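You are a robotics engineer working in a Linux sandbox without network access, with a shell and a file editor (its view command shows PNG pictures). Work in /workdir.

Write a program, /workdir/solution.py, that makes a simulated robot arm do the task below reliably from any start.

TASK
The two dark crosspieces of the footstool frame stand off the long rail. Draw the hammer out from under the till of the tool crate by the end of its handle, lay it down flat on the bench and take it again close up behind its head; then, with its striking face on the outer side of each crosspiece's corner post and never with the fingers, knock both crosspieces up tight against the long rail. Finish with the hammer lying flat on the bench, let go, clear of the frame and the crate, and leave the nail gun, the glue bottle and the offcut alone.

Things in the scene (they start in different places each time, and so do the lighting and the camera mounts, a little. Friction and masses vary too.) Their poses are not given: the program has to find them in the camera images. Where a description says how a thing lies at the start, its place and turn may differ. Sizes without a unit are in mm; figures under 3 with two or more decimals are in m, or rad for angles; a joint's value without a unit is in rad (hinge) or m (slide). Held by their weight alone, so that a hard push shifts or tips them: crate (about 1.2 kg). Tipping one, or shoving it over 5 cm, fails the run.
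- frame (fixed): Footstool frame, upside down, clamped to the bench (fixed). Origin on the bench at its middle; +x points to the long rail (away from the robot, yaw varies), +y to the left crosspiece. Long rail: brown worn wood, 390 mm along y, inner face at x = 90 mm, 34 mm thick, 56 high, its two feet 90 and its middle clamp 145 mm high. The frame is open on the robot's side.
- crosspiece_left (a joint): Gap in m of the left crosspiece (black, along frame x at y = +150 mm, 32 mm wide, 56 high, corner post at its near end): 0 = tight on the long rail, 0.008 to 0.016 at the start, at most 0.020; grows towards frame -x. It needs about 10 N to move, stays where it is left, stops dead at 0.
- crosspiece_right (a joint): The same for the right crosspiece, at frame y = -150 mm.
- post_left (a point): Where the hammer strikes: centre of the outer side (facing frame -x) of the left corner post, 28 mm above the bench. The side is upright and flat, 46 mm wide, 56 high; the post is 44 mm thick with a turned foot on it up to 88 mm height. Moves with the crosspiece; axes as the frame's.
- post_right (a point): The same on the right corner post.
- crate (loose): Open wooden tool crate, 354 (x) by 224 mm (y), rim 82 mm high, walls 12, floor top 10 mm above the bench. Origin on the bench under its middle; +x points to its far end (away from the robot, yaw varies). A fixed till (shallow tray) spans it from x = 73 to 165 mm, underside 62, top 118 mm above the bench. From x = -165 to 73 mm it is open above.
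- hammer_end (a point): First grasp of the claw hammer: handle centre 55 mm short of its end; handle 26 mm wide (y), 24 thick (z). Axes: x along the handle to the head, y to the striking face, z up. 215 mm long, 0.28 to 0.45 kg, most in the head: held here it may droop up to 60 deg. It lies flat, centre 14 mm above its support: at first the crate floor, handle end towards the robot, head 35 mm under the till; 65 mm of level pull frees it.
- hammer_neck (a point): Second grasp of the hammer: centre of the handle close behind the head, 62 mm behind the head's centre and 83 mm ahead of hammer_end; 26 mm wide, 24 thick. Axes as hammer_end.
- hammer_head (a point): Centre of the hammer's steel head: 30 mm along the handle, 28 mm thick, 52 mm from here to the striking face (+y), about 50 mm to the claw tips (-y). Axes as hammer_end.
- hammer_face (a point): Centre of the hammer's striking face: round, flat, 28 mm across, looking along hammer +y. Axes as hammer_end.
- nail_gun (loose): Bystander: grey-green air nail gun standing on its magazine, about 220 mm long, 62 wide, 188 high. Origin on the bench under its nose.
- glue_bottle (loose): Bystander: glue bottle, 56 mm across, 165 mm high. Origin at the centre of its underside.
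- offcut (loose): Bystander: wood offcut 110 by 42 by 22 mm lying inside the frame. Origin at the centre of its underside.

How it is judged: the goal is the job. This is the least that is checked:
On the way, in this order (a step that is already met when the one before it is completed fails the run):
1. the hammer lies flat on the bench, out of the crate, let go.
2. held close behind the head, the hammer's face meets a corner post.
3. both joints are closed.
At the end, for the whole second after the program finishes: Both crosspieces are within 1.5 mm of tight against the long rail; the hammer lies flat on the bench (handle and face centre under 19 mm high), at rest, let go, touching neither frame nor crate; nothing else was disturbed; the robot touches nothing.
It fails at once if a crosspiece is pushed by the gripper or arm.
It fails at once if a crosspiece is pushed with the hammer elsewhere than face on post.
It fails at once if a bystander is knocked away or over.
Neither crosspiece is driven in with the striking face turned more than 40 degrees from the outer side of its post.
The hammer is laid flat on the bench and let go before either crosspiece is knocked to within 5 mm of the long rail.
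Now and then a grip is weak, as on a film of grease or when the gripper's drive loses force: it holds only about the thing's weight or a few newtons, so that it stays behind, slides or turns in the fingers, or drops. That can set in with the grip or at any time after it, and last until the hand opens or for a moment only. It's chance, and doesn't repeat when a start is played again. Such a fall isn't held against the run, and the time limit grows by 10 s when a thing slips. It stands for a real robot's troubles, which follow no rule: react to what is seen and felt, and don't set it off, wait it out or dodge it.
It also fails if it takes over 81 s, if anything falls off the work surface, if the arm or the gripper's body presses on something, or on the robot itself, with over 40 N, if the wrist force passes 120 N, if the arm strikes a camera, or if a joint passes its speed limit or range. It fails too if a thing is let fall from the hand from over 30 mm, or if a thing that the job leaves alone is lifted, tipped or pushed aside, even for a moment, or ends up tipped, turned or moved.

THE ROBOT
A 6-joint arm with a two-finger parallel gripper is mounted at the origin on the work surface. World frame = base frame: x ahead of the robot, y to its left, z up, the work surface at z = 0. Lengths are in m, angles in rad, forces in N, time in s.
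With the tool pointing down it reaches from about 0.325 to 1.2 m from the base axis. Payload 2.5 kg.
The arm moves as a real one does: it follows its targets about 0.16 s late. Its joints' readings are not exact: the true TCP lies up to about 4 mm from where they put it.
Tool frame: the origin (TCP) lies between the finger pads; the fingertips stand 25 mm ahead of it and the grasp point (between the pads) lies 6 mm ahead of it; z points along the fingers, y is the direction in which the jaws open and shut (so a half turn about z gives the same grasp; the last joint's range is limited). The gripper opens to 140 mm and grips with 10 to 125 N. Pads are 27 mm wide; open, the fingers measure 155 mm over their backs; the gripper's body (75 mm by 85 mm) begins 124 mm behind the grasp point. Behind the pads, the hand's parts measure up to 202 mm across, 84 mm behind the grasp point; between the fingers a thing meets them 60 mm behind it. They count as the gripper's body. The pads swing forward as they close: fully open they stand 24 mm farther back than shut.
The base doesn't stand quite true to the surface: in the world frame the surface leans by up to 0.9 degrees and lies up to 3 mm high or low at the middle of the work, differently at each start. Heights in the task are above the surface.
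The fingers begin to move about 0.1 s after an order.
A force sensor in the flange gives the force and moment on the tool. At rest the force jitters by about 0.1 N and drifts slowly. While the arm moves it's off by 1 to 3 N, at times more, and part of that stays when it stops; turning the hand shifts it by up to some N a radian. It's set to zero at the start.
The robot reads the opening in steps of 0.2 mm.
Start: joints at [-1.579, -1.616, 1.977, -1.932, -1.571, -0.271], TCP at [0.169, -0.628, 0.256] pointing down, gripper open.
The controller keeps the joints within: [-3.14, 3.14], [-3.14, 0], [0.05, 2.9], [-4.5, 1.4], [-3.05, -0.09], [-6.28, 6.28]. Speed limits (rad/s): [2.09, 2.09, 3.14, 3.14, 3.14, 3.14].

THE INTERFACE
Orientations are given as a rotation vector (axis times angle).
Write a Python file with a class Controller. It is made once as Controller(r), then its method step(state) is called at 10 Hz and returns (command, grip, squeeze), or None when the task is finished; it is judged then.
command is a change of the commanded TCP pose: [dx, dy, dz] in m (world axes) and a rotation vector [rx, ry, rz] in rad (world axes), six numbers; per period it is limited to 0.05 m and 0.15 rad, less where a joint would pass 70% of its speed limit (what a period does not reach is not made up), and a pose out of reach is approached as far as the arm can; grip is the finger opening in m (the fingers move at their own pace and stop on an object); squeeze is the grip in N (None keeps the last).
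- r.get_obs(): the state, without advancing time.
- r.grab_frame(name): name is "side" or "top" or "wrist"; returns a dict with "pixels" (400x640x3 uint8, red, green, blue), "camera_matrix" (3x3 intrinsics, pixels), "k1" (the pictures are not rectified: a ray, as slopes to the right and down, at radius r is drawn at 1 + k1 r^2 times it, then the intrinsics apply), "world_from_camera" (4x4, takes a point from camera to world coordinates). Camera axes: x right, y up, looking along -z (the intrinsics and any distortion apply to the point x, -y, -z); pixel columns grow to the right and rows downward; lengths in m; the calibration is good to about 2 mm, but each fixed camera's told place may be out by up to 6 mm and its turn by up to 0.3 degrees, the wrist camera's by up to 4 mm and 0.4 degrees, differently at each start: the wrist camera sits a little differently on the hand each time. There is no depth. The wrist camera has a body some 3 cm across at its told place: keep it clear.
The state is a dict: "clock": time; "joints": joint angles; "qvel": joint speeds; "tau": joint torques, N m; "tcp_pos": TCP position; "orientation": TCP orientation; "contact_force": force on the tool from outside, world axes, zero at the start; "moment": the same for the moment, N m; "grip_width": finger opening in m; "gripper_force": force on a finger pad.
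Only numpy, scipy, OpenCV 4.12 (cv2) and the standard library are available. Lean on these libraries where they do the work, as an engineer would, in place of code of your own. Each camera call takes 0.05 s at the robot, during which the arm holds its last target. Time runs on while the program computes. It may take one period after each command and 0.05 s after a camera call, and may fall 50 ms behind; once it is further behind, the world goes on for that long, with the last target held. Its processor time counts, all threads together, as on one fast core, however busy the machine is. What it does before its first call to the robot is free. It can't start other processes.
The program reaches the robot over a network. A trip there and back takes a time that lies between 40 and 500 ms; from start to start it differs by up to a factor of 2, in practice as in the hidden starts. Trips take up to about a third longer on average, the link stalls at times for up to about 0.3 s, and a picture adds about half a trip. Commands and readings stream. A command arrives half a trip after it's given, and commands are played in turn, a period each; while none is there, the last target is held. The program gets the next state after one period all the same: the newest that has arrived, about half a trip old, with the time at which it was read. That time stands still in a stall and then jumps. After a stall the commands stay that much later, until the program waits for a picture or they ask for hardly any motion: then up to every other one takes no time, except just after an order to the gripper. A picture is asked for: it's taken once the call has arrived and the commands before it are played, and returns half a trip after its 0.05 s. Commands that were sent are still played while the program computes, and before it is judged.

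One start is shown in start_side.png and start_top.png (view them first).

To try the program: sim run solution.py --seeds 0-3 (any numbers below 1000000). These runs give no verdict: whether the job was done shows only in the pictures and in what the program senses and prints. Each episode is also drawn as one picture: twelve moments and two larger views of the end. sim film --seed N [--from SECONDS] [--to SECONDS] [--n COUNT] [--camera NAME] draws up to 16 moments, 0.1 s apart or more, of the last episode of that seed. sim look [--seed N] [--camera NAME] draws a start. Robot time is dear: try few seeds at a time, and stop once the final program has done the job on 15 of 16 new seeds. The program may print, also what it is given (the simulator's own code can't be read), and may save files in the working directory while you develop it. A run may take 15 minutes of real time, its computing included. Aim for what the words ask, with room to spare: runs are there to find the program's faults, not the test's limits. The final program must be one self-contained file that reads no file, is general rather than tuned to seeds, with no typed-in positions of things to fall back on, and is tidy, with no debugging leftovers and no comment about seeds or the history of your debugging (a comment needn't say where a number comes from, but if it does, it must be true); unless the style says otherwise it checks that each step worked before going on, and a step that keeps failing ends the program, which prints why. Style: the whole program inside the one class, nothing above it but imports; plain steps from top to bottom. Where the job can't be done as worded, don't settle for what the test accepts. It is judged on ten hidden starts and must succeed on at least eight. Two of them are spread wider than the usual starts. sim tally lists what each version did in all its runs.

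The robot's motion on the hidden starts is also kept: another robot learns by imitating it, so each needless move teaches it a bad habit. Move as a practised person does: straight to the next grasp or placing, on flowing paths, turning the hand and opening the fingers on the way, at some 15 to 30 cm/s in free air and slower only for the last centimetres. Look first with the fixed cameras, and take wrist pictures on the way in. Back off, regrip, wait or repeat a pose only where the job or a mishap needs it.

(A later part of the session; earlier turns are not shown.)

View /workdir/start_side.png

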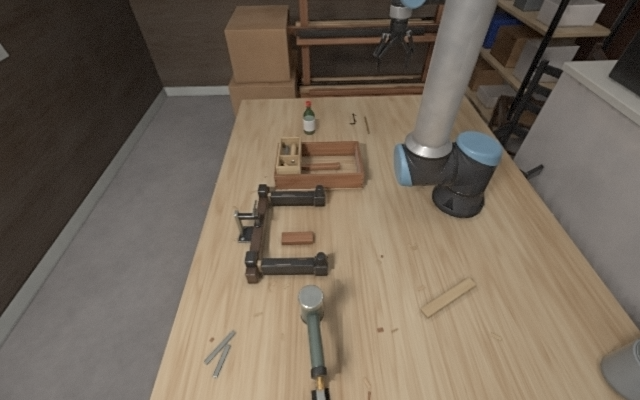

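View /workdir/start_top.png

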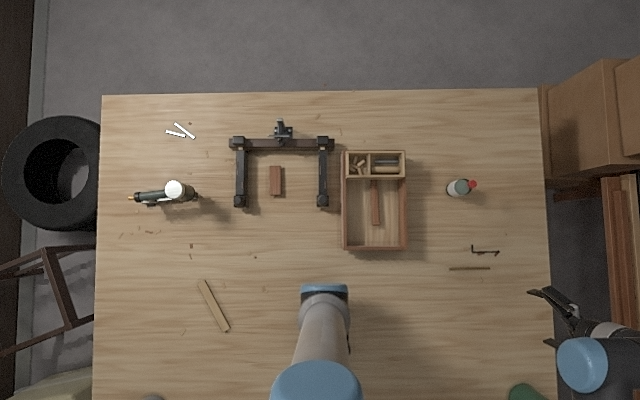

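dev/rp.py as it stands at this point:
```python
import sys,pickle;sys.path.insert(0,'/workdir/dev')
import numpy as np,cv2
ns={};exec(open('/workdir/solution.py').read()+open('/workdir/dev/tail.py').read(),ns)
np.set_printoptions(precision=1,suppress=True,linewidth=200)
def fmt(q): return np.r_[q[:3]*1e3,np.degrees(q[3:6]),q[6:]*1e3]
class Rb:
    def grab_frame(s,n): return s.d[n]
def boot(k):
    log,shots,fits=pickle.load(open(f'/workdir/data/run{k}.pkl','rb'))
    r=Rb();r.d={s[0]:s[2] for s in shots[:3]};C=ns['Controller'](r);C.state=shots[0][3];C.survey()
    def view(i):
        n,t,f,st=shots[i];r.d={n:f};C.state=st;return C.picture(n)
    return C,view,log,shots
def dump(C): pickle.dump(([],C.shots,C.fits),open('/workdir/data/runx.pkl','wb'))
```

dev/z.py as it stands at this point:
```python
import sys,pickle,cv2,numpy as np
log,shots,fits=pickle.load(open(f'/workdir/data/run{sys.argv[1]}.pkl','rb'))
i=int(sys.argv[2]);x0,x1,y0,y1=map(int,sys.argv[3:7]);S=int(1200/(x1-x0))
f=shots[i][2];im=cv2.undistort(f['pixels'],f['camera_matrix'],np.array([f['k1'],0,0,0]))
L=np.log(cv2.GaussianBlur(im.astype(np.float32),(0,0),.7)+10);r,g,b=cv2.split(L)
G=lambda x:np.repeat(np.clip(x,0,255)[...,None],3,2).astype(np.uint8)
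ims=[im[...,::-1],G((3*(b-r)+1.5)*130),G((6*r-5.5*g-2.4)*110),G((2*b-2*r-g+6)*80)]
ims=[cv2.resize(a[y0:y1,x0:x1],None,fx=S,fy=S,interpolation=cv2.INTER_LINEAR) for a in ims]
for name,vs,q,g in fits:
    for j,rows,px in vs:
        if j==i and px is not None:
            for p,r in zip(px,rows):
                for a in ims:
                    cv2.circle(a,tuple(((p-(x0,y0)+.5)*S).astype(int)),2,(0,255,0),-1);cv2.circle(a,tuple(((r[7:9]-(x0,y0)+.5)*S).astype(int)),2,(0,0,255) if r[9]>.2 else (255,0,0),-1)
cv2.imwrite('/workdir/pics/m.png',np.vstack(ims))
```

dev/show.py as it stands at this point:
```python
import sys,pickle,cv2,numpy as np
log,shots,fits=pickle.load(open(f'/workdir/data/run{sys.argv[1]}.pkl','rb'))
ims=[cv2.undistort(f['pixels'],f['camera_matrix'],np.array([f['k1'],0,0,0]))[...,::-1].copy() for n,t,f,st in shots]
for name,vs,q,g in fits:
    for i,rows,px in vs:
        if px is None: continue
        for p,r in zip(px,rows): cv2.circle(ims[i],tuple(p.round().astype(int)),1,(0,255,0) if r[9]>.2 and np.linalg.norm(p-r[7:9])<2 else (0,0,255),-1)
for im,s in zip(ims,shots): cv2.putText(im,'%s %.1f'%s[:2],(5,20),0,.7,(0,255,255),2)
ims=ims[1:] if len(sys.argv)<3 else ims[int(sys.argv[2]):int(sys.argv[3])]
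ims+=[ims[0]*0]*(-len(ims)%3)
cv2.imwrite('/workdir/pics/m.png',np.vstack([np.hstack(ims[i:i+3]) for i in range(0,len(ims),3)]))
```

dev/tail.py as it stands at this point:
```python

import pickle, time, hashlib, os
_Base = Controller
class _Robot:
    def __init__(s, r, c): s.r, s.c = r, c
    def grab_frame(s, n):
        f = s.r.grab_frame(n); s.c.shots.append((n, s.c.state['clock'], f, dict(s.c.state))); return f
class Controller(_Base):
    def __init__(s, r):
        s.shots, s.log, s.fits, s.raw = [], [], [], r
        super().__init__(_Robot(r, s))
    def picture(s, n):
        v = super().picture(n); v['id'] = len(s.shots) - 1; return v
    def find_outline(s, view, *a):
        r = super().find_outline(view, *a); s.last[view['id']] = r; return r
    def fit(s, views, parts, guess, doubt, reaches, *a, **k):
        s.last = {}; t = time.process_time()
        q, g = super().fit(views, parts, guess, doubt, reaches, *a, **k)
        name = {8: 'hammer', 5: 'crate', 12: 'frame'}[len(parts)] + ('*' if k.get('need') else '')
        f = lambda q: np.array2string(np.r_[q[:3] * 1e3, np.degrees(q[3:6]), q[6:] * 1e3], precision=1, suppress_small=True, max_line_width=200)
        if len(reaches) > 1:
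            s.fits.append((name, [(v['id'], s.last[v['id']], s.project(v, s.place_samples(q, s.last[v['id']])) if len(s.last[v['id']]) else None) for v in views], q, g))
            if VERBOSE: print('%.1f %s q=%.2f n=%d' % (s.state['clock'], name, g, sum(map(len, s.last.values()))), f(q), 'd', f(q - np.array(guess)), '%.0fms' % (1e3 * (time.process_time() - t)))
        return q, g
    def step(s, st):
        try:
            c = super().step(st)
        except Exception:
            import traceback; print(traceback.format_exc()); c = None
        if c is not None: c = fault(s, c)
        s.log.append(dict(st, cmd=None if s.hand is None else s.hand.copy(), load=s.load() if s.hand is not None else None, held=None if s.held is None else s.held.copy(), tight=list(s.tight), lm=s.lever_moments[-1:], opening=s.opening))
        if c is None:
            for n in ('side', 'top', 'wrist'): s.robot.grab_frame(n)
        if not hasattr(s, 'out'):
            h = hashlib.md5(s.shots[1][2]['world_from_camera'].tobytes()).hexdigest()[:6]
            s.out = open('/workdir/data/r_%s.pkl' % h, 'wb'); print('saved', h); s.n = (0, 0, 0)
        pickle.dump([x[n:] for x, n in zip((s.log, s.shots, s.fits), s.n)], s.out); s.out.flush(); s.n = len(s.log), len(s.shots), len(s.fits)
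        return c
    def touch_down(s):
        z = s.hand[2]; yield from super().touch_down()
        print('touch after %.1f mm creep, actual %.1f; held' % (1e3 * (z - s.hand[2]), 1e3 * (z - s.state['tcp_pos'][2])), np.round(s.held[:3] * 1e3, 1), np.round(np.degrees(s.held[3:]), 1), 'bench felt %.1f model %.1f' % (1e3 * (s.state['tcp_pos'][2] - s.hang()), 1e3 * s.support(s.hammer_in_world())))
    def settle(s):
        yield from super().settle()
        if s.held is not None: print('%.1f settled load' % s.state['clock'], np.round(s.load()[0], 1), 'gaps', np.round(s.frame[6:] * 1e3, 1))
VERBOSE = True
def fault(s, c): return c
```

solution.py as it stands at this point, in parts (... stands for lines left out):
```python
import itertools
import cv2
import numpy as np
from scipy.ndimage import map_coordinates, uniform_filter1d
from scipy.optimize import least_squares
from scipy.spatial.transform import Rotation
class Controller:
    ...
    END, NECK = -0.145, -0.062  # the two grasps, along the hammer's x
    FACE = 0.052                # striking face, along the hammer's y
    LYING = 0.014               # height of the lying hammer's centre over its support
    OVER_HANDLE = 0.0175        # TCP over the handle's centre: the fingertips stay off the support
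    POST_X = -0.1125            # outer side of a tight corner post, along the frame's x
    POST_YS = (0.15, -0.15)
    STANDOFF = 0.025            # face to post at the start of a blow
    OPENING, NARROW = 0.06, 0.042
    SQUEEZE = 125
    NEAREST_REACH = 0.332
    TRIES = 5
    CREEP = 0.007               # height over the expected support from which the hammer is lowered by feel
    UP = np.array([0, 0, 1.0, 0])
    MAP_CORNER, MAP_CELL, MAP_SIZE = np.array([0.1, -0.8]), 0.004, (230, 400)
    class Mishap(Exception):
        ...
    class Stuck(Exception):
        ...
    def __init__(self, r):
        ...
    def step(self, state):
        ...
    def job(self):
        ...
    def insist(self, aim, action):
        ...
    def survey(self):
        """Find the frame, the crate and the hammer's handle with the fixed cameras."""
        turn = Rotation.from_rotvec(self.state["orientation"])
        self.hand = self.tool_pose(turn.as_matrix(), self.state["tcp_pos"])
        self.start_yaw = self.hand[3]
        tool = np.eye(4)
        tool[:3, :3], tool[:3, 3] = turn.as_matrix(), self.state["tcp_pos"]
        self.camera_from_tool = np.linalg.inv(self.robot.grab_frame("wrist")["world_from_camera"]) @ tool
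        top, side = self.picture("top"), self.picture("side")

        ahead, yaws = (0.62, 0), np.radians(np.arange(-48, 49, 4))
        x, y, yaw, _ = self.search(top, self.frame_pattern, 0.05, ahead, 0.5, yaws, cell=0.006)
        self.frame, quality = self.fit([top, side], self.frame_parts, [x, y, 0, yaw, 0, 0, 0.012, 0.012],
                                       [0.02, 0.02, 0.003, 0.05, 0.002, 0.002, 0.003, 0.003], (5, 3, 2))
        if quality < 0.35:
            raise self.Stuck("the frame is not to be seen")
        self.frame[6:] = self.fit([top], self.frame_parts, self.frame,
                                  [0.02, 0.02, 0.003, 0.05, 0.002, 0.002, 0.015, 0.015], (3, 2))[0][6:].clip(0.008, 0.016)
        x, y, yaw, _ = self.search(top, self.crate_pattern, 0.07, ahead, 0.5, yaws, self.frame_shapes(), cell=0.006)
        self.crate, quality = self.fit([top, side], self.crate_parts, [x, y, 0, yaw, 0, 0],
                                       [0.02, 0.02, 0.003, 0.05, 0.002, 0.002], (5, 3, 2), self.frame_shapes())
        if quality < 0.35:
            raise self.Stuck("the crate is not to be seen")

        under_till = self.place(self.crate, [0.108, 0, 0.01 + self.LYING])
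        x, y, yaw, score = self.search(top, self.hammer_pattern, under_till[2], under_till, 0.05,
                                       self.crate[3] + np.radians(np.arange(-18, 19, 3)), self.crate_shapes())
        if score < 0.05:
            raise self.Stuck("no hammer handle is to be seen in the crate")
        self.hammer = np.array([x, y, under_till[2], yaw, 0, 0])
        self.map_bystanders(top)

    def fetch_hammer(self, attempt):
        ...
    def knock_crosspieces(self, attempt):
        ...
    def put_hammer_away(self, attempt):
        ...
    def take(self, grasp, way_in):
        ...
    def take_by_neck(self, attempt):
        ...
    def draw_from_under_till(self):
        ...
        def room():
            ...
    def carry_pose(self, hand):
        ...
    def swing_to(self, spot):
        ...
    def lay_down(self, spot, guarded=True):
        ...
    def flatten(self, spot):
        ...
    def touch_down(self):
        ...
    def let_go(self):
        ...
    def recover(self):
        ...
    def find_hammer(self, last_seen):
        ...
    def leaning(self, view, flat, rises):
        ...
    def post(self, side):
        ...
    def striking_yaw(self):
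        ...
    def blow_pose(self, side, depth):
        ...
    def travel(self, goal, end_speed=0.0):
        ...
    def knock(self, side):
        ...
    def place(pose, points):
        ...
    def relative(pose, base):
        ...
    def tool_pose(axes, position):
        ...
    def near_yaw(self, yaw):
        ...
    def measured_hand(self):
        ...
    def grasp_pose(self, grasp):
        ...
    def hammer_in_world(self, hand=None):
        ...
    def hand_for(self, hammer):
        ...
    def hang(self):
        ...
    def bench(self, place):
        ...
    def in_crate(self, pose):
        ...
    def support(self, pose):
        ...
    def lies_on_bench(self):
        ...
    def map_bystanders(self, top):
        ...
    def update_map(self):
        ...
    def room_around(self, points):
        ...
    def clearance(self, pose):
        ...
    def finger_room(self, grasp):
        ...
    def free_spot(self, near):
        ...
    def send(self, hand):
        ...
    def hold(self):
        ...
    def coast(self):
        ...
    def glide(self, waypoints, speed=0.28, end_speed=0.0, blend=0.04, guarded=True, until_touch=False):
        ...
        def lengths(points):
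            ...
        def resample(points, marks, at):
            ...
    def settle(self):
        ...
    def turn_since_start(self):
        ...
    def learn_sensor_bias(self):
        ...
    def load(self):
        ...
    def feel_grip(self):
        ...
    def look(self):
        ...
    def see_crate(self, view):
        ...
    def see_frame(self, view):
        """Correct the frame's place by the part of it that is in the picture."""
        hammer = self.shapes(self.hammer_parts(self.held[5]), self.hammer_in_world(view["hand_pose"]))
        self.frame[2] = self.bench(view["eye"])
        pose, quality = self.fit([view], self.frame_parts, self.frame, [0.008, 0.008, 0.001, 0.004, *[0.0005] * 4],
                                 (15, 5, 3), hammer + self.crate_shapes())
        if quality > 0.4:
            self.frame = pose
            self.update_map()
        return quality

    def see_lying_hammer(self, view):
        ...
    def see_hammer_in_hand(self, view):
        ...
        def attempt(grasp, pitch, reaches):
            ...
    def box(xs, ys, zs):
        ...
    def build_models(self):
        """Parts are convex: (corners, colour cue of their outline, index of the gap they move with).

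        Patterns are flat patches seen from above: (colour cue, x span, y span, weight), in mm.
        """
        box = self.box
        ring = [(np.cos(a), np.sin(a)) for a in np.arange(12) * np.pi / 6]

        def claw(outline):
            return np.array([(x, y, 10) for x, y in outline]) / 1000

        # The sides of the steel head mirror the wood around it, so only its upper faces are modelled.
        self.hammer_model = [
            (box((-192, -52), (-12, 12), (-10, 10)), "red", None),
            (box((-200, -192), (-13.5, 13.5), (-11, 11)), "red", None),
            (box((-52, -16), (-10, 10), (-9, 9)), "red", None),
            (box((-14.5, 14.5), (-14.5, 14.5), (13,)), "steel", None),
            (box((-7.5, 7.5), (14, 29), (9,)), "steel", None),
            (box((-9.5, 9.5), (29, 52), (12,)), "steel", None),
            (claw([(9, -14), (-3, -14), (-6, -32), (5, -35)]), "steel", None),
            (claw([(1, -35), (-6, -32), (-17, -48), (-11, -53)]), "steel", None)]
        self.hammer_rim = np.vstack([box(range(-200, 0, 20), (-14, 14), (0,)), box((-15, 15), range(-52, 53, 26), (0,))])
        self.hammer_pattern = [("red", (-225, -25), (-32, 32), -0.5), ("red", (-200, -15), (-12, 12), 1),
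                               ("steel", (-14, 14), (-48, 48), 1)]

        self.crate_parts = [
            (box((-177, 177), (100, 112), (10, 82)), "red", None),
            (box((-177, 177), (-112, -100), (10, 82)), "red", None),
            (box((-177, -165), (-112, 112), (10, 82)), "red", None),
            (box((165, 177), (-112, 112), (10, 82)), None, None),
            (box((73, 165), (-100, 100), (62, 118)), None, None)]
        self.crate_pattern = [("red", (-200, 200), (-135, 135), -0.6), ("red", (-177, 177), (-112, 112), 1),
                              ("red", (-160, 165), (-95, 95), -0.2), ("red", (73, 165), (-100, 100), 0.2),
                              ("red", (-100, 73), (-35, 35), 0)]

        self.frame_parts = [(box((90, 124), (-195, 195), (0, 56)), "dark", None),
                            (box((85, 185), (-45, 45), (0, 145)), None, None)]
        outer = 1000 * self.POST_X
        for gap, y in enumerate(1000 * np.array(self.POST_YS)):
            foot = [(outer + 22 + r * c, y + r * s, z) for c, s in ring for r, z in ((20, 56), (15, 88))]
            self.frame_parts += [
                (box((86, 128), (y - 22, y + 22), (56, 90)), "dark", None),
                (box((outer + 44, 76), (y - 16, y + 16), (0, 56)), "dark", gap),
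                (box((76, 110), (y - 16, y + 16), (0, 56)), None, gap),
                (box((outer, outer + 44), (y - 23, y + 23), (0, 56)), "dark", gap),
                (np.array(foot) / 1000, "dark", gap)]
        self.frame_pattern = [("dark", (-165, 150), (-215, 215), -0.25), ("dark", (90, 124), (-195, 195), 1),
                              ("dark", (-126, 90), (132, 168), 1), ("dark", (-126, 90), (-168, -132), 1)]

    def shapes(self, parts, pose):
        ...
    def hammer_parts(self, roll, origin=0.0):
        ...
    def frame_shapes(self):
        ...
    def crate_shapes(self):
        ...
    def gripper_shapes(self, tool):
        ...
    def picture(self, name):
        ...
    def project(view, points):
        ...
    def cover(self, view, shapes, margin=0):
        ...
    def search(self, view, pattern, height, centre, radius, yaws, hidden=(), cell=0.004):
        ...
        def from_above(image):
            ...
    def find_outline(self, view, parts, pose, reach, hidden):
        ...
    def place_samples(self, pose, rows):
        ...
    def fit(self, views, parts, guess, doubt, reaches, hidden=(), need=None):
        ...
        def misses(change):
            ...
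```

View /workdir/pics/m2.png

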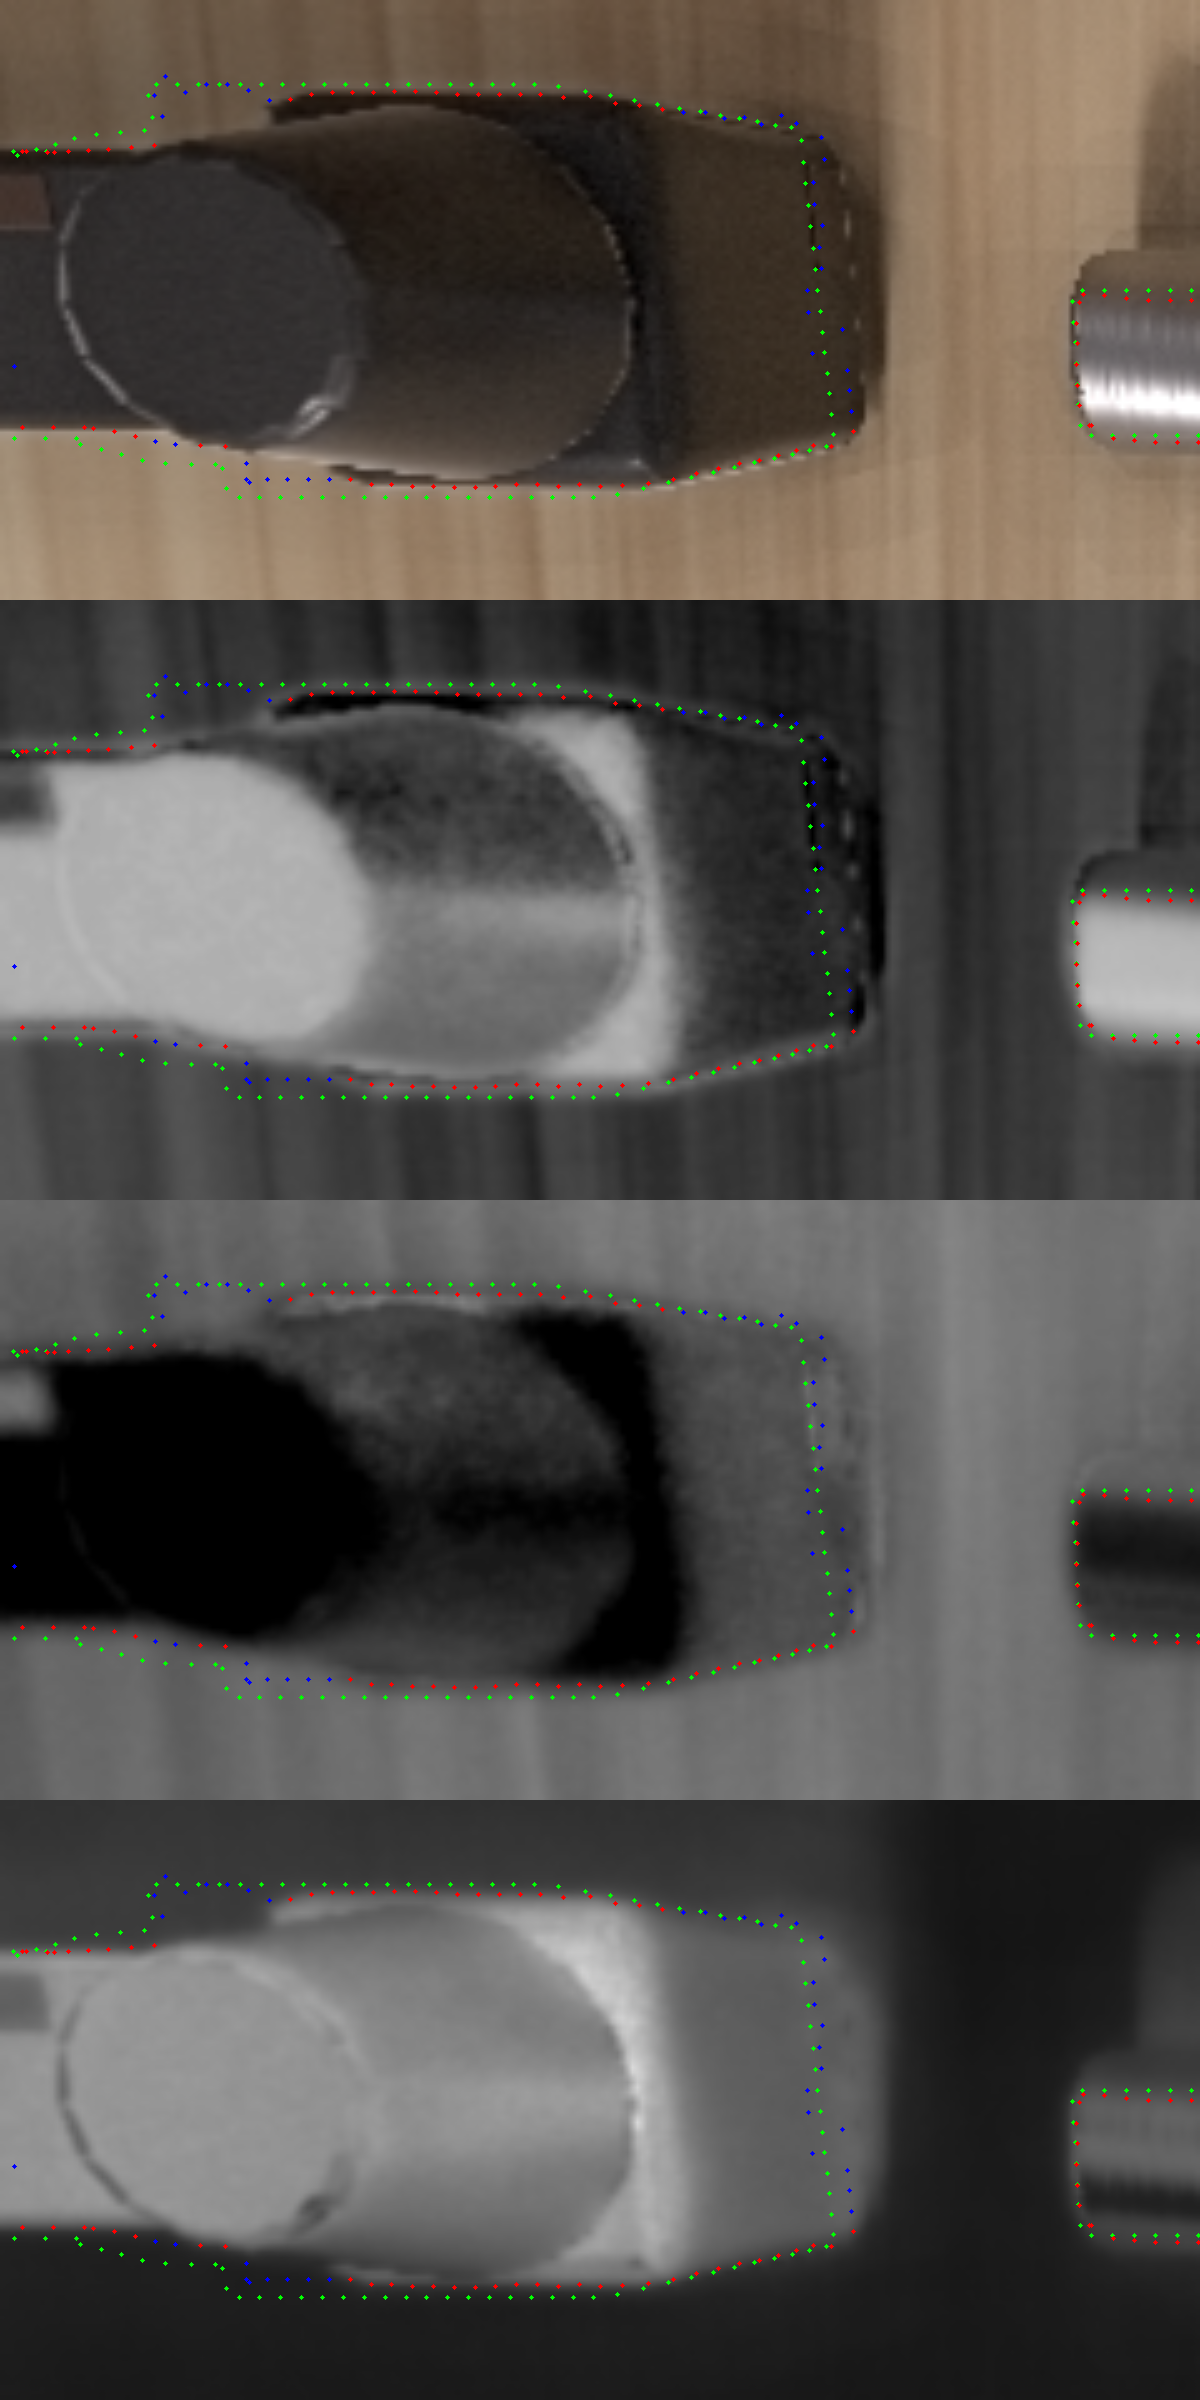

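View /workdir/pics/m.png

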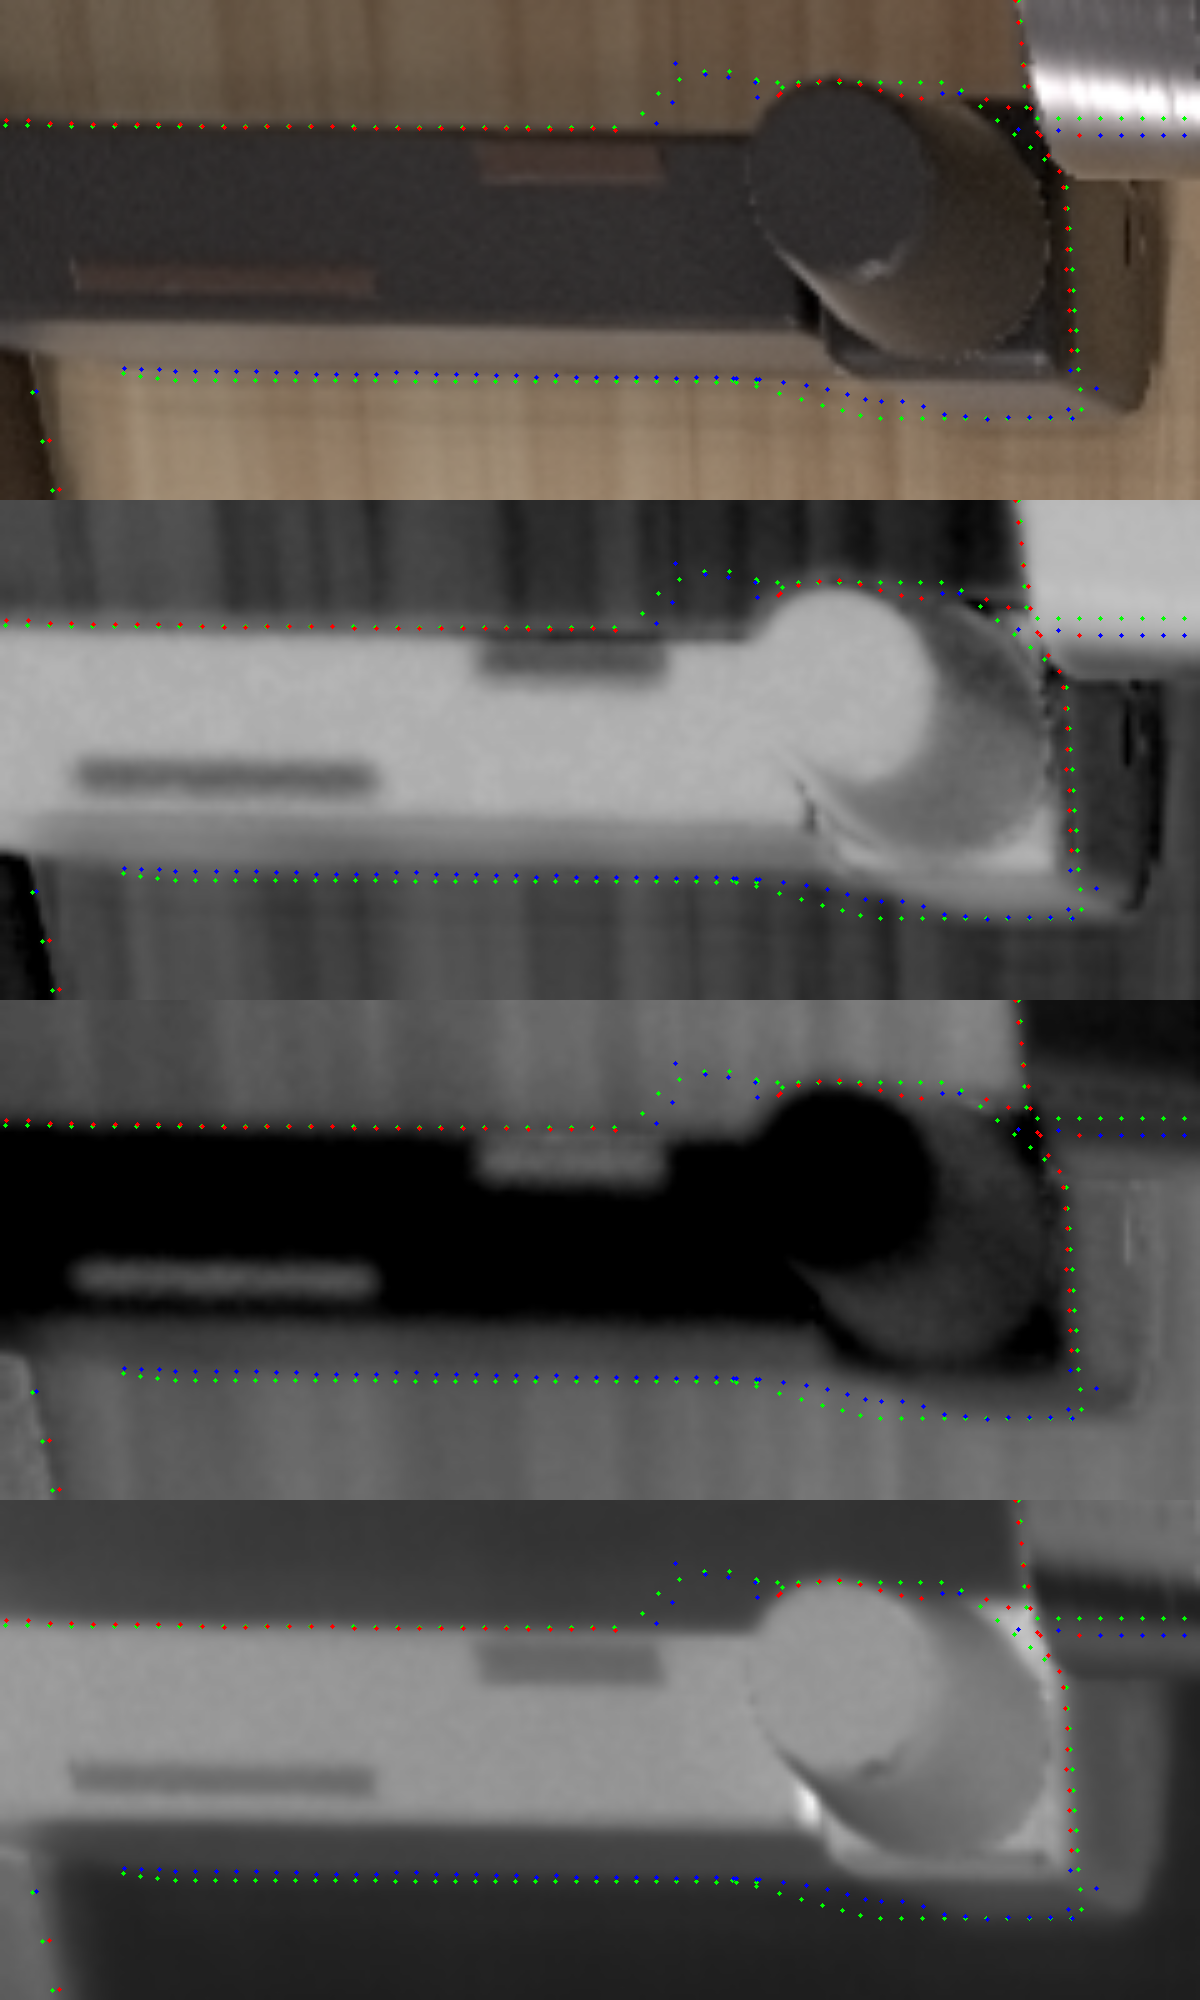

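```bash
cd /workdir; python3 - <<'E'
s=open('solution.py').read()
a=s.index("        outer = 1000 * self.POST_X");b=s.index("        self.frame_pattern")
s=s[:a]+'''        # Seen steeply from the wrist, the frame's glossy sides mirror the bench too; its top faces stay grey.
        self.frame_tops = [(box((76, 128), (-195, 195), (0, 90)), None, None)]
        outer = 1000 * self.POST_X
        for gap, y in enumerate(1000 * np.array(self.POST_YS)):
            foot = np.array([(outer + 22 + r * c, y + r * s, z) for r, z in ((14, 88), (19, 57)) for c, s in ring]) / 1000
            self.frame_parts += [
                (box((86, 128), (y - 22, y + 22), (56, 90)), "dark", None),
                (box((outer + 44, 76), (y - 16, y + 16), (0, 56)), "dark", gap),
                (box((76, 110), (y - 16, y + 16), (0, 56)), None, gap),
                (box((outer, outer + 44), (y - 23, y + 23), (0, 56)), "dark", gap),
                (foot, "dark", gap)]
            self.frame_tops += [
                (box((outer + 43, 90), (y - 15, y + 15), (55,)), "grey", gap),
                (box((outer + 1, outer + 43), (y - 22, y + 22), (55,)), "grey", gap),
                (foot[:len(ring)], "grey", gap),
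                (foot, None, gap)]
'''+s[b:]
s=s.replace('"steel"','"grey"').replace("self.fit([view], self.frame_parts, self.frame, [0.008","self.fit([view], self.frame_tops, self.frame, [0.008")
s=s.replace('''        hammer = self.shapes(self.hammer_parts(self.held[5]), self.hammer_in_world(view["hand_pose"]))
''','''        pose = self.hammer_in_world(view["hand_pose"])
        hammer = [self.place(pose, self.box(*spans, (-14, 14))) for spans in (((-200, 0), (-15, 15)), ((-18, 18), (-55, 55)))]
''')
open('solution.py','w').write(s)
E
sed -i "s/12: 'frame'}/12: 'frame', 9: 'tops'}/" dev/tail.py
cat > dev/r2.py <<'E'
from rp import *
C,view,log,shots=boot(2)
C.see_crate(view(3));C.bench_points.append([.466,.08,.0022])
for i,g in ((6,.143),(8,.061),(9,.061),(10,.061)):
    C.held=np.array([g,0,-.0175 if i<10 else -.09,0,0,0]);C.grasp=-g
    if i==10: C.frame[6:]=0
    C.see_frame(view(i))
dump(C)
E
python3 dev/r2.py; python3 dev/z.py x 5 0 240 80 200;cp pics/m.png pics/m2.png; python3 dev/show.py x 4 10
```

View /workdir/pics/m2.png

View /workdir/pics/m.png

```text
0.0 frame q=0.96 n=190 [681.6 187.9  -1.3   3.8  -0.    0.   11.1  12.5] d [-4.4  7.9 -1.3 -0.2 -0.   0.  -0.9  0.5] 66ms
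0.0 frame q=0.96 n=103 [682.4 187.3  -1.4   4.   -0.    0.    9.2  14. ] d [ 0.8 -0.6 -0.1  0.2 -0.   0.  -1.8  1.5] 22ms
0.0 crate q=1.00 n=205 [ 511.7 -188.8   -1.8    0.7   -0.     0. ] d [-0.3 -2.8 -1.8  0.7 -0.   0. ] 39ms
3.1 crate q=0.94 n=116 [ 505.4 -190.4   -1.8    0.8    0.     0. ] d [-6.3 -1.6  0.   0.1  0.   0. ] 37ms
9.0 tops q=0.64 n=87 [672.9 187.6   1.2   3.7  -0.    0.    9.2  14. ] d [-8.7 -0.3 -0.1 -0.1 -0.   0.   0.   0. ] 40ms
12.7 tops q=0.91 n=76 [671.  187.6   0.6   3.7  -0.    0.    9.2  14. ] d [-1.9  0.1 -0.1 -0.  -0.   0.   0.   0. ] 40ms
15.6 tops q=0.80 n=81 [672.8 187.6   2.5   3.7  -0.    0.    9.2  14. ] d [ 1.8 -0.  -0.  -0.   0.  -0.  -0.   0. ] 40ms
19.4 tops q=0.86 n=85 [674.3 186.7   2.9   3.6  -0.    0.   -0.    0. ] d [ 1.5 -0.9  0.  -0.1  0.   0.  -0.   0. ] 38ms
```

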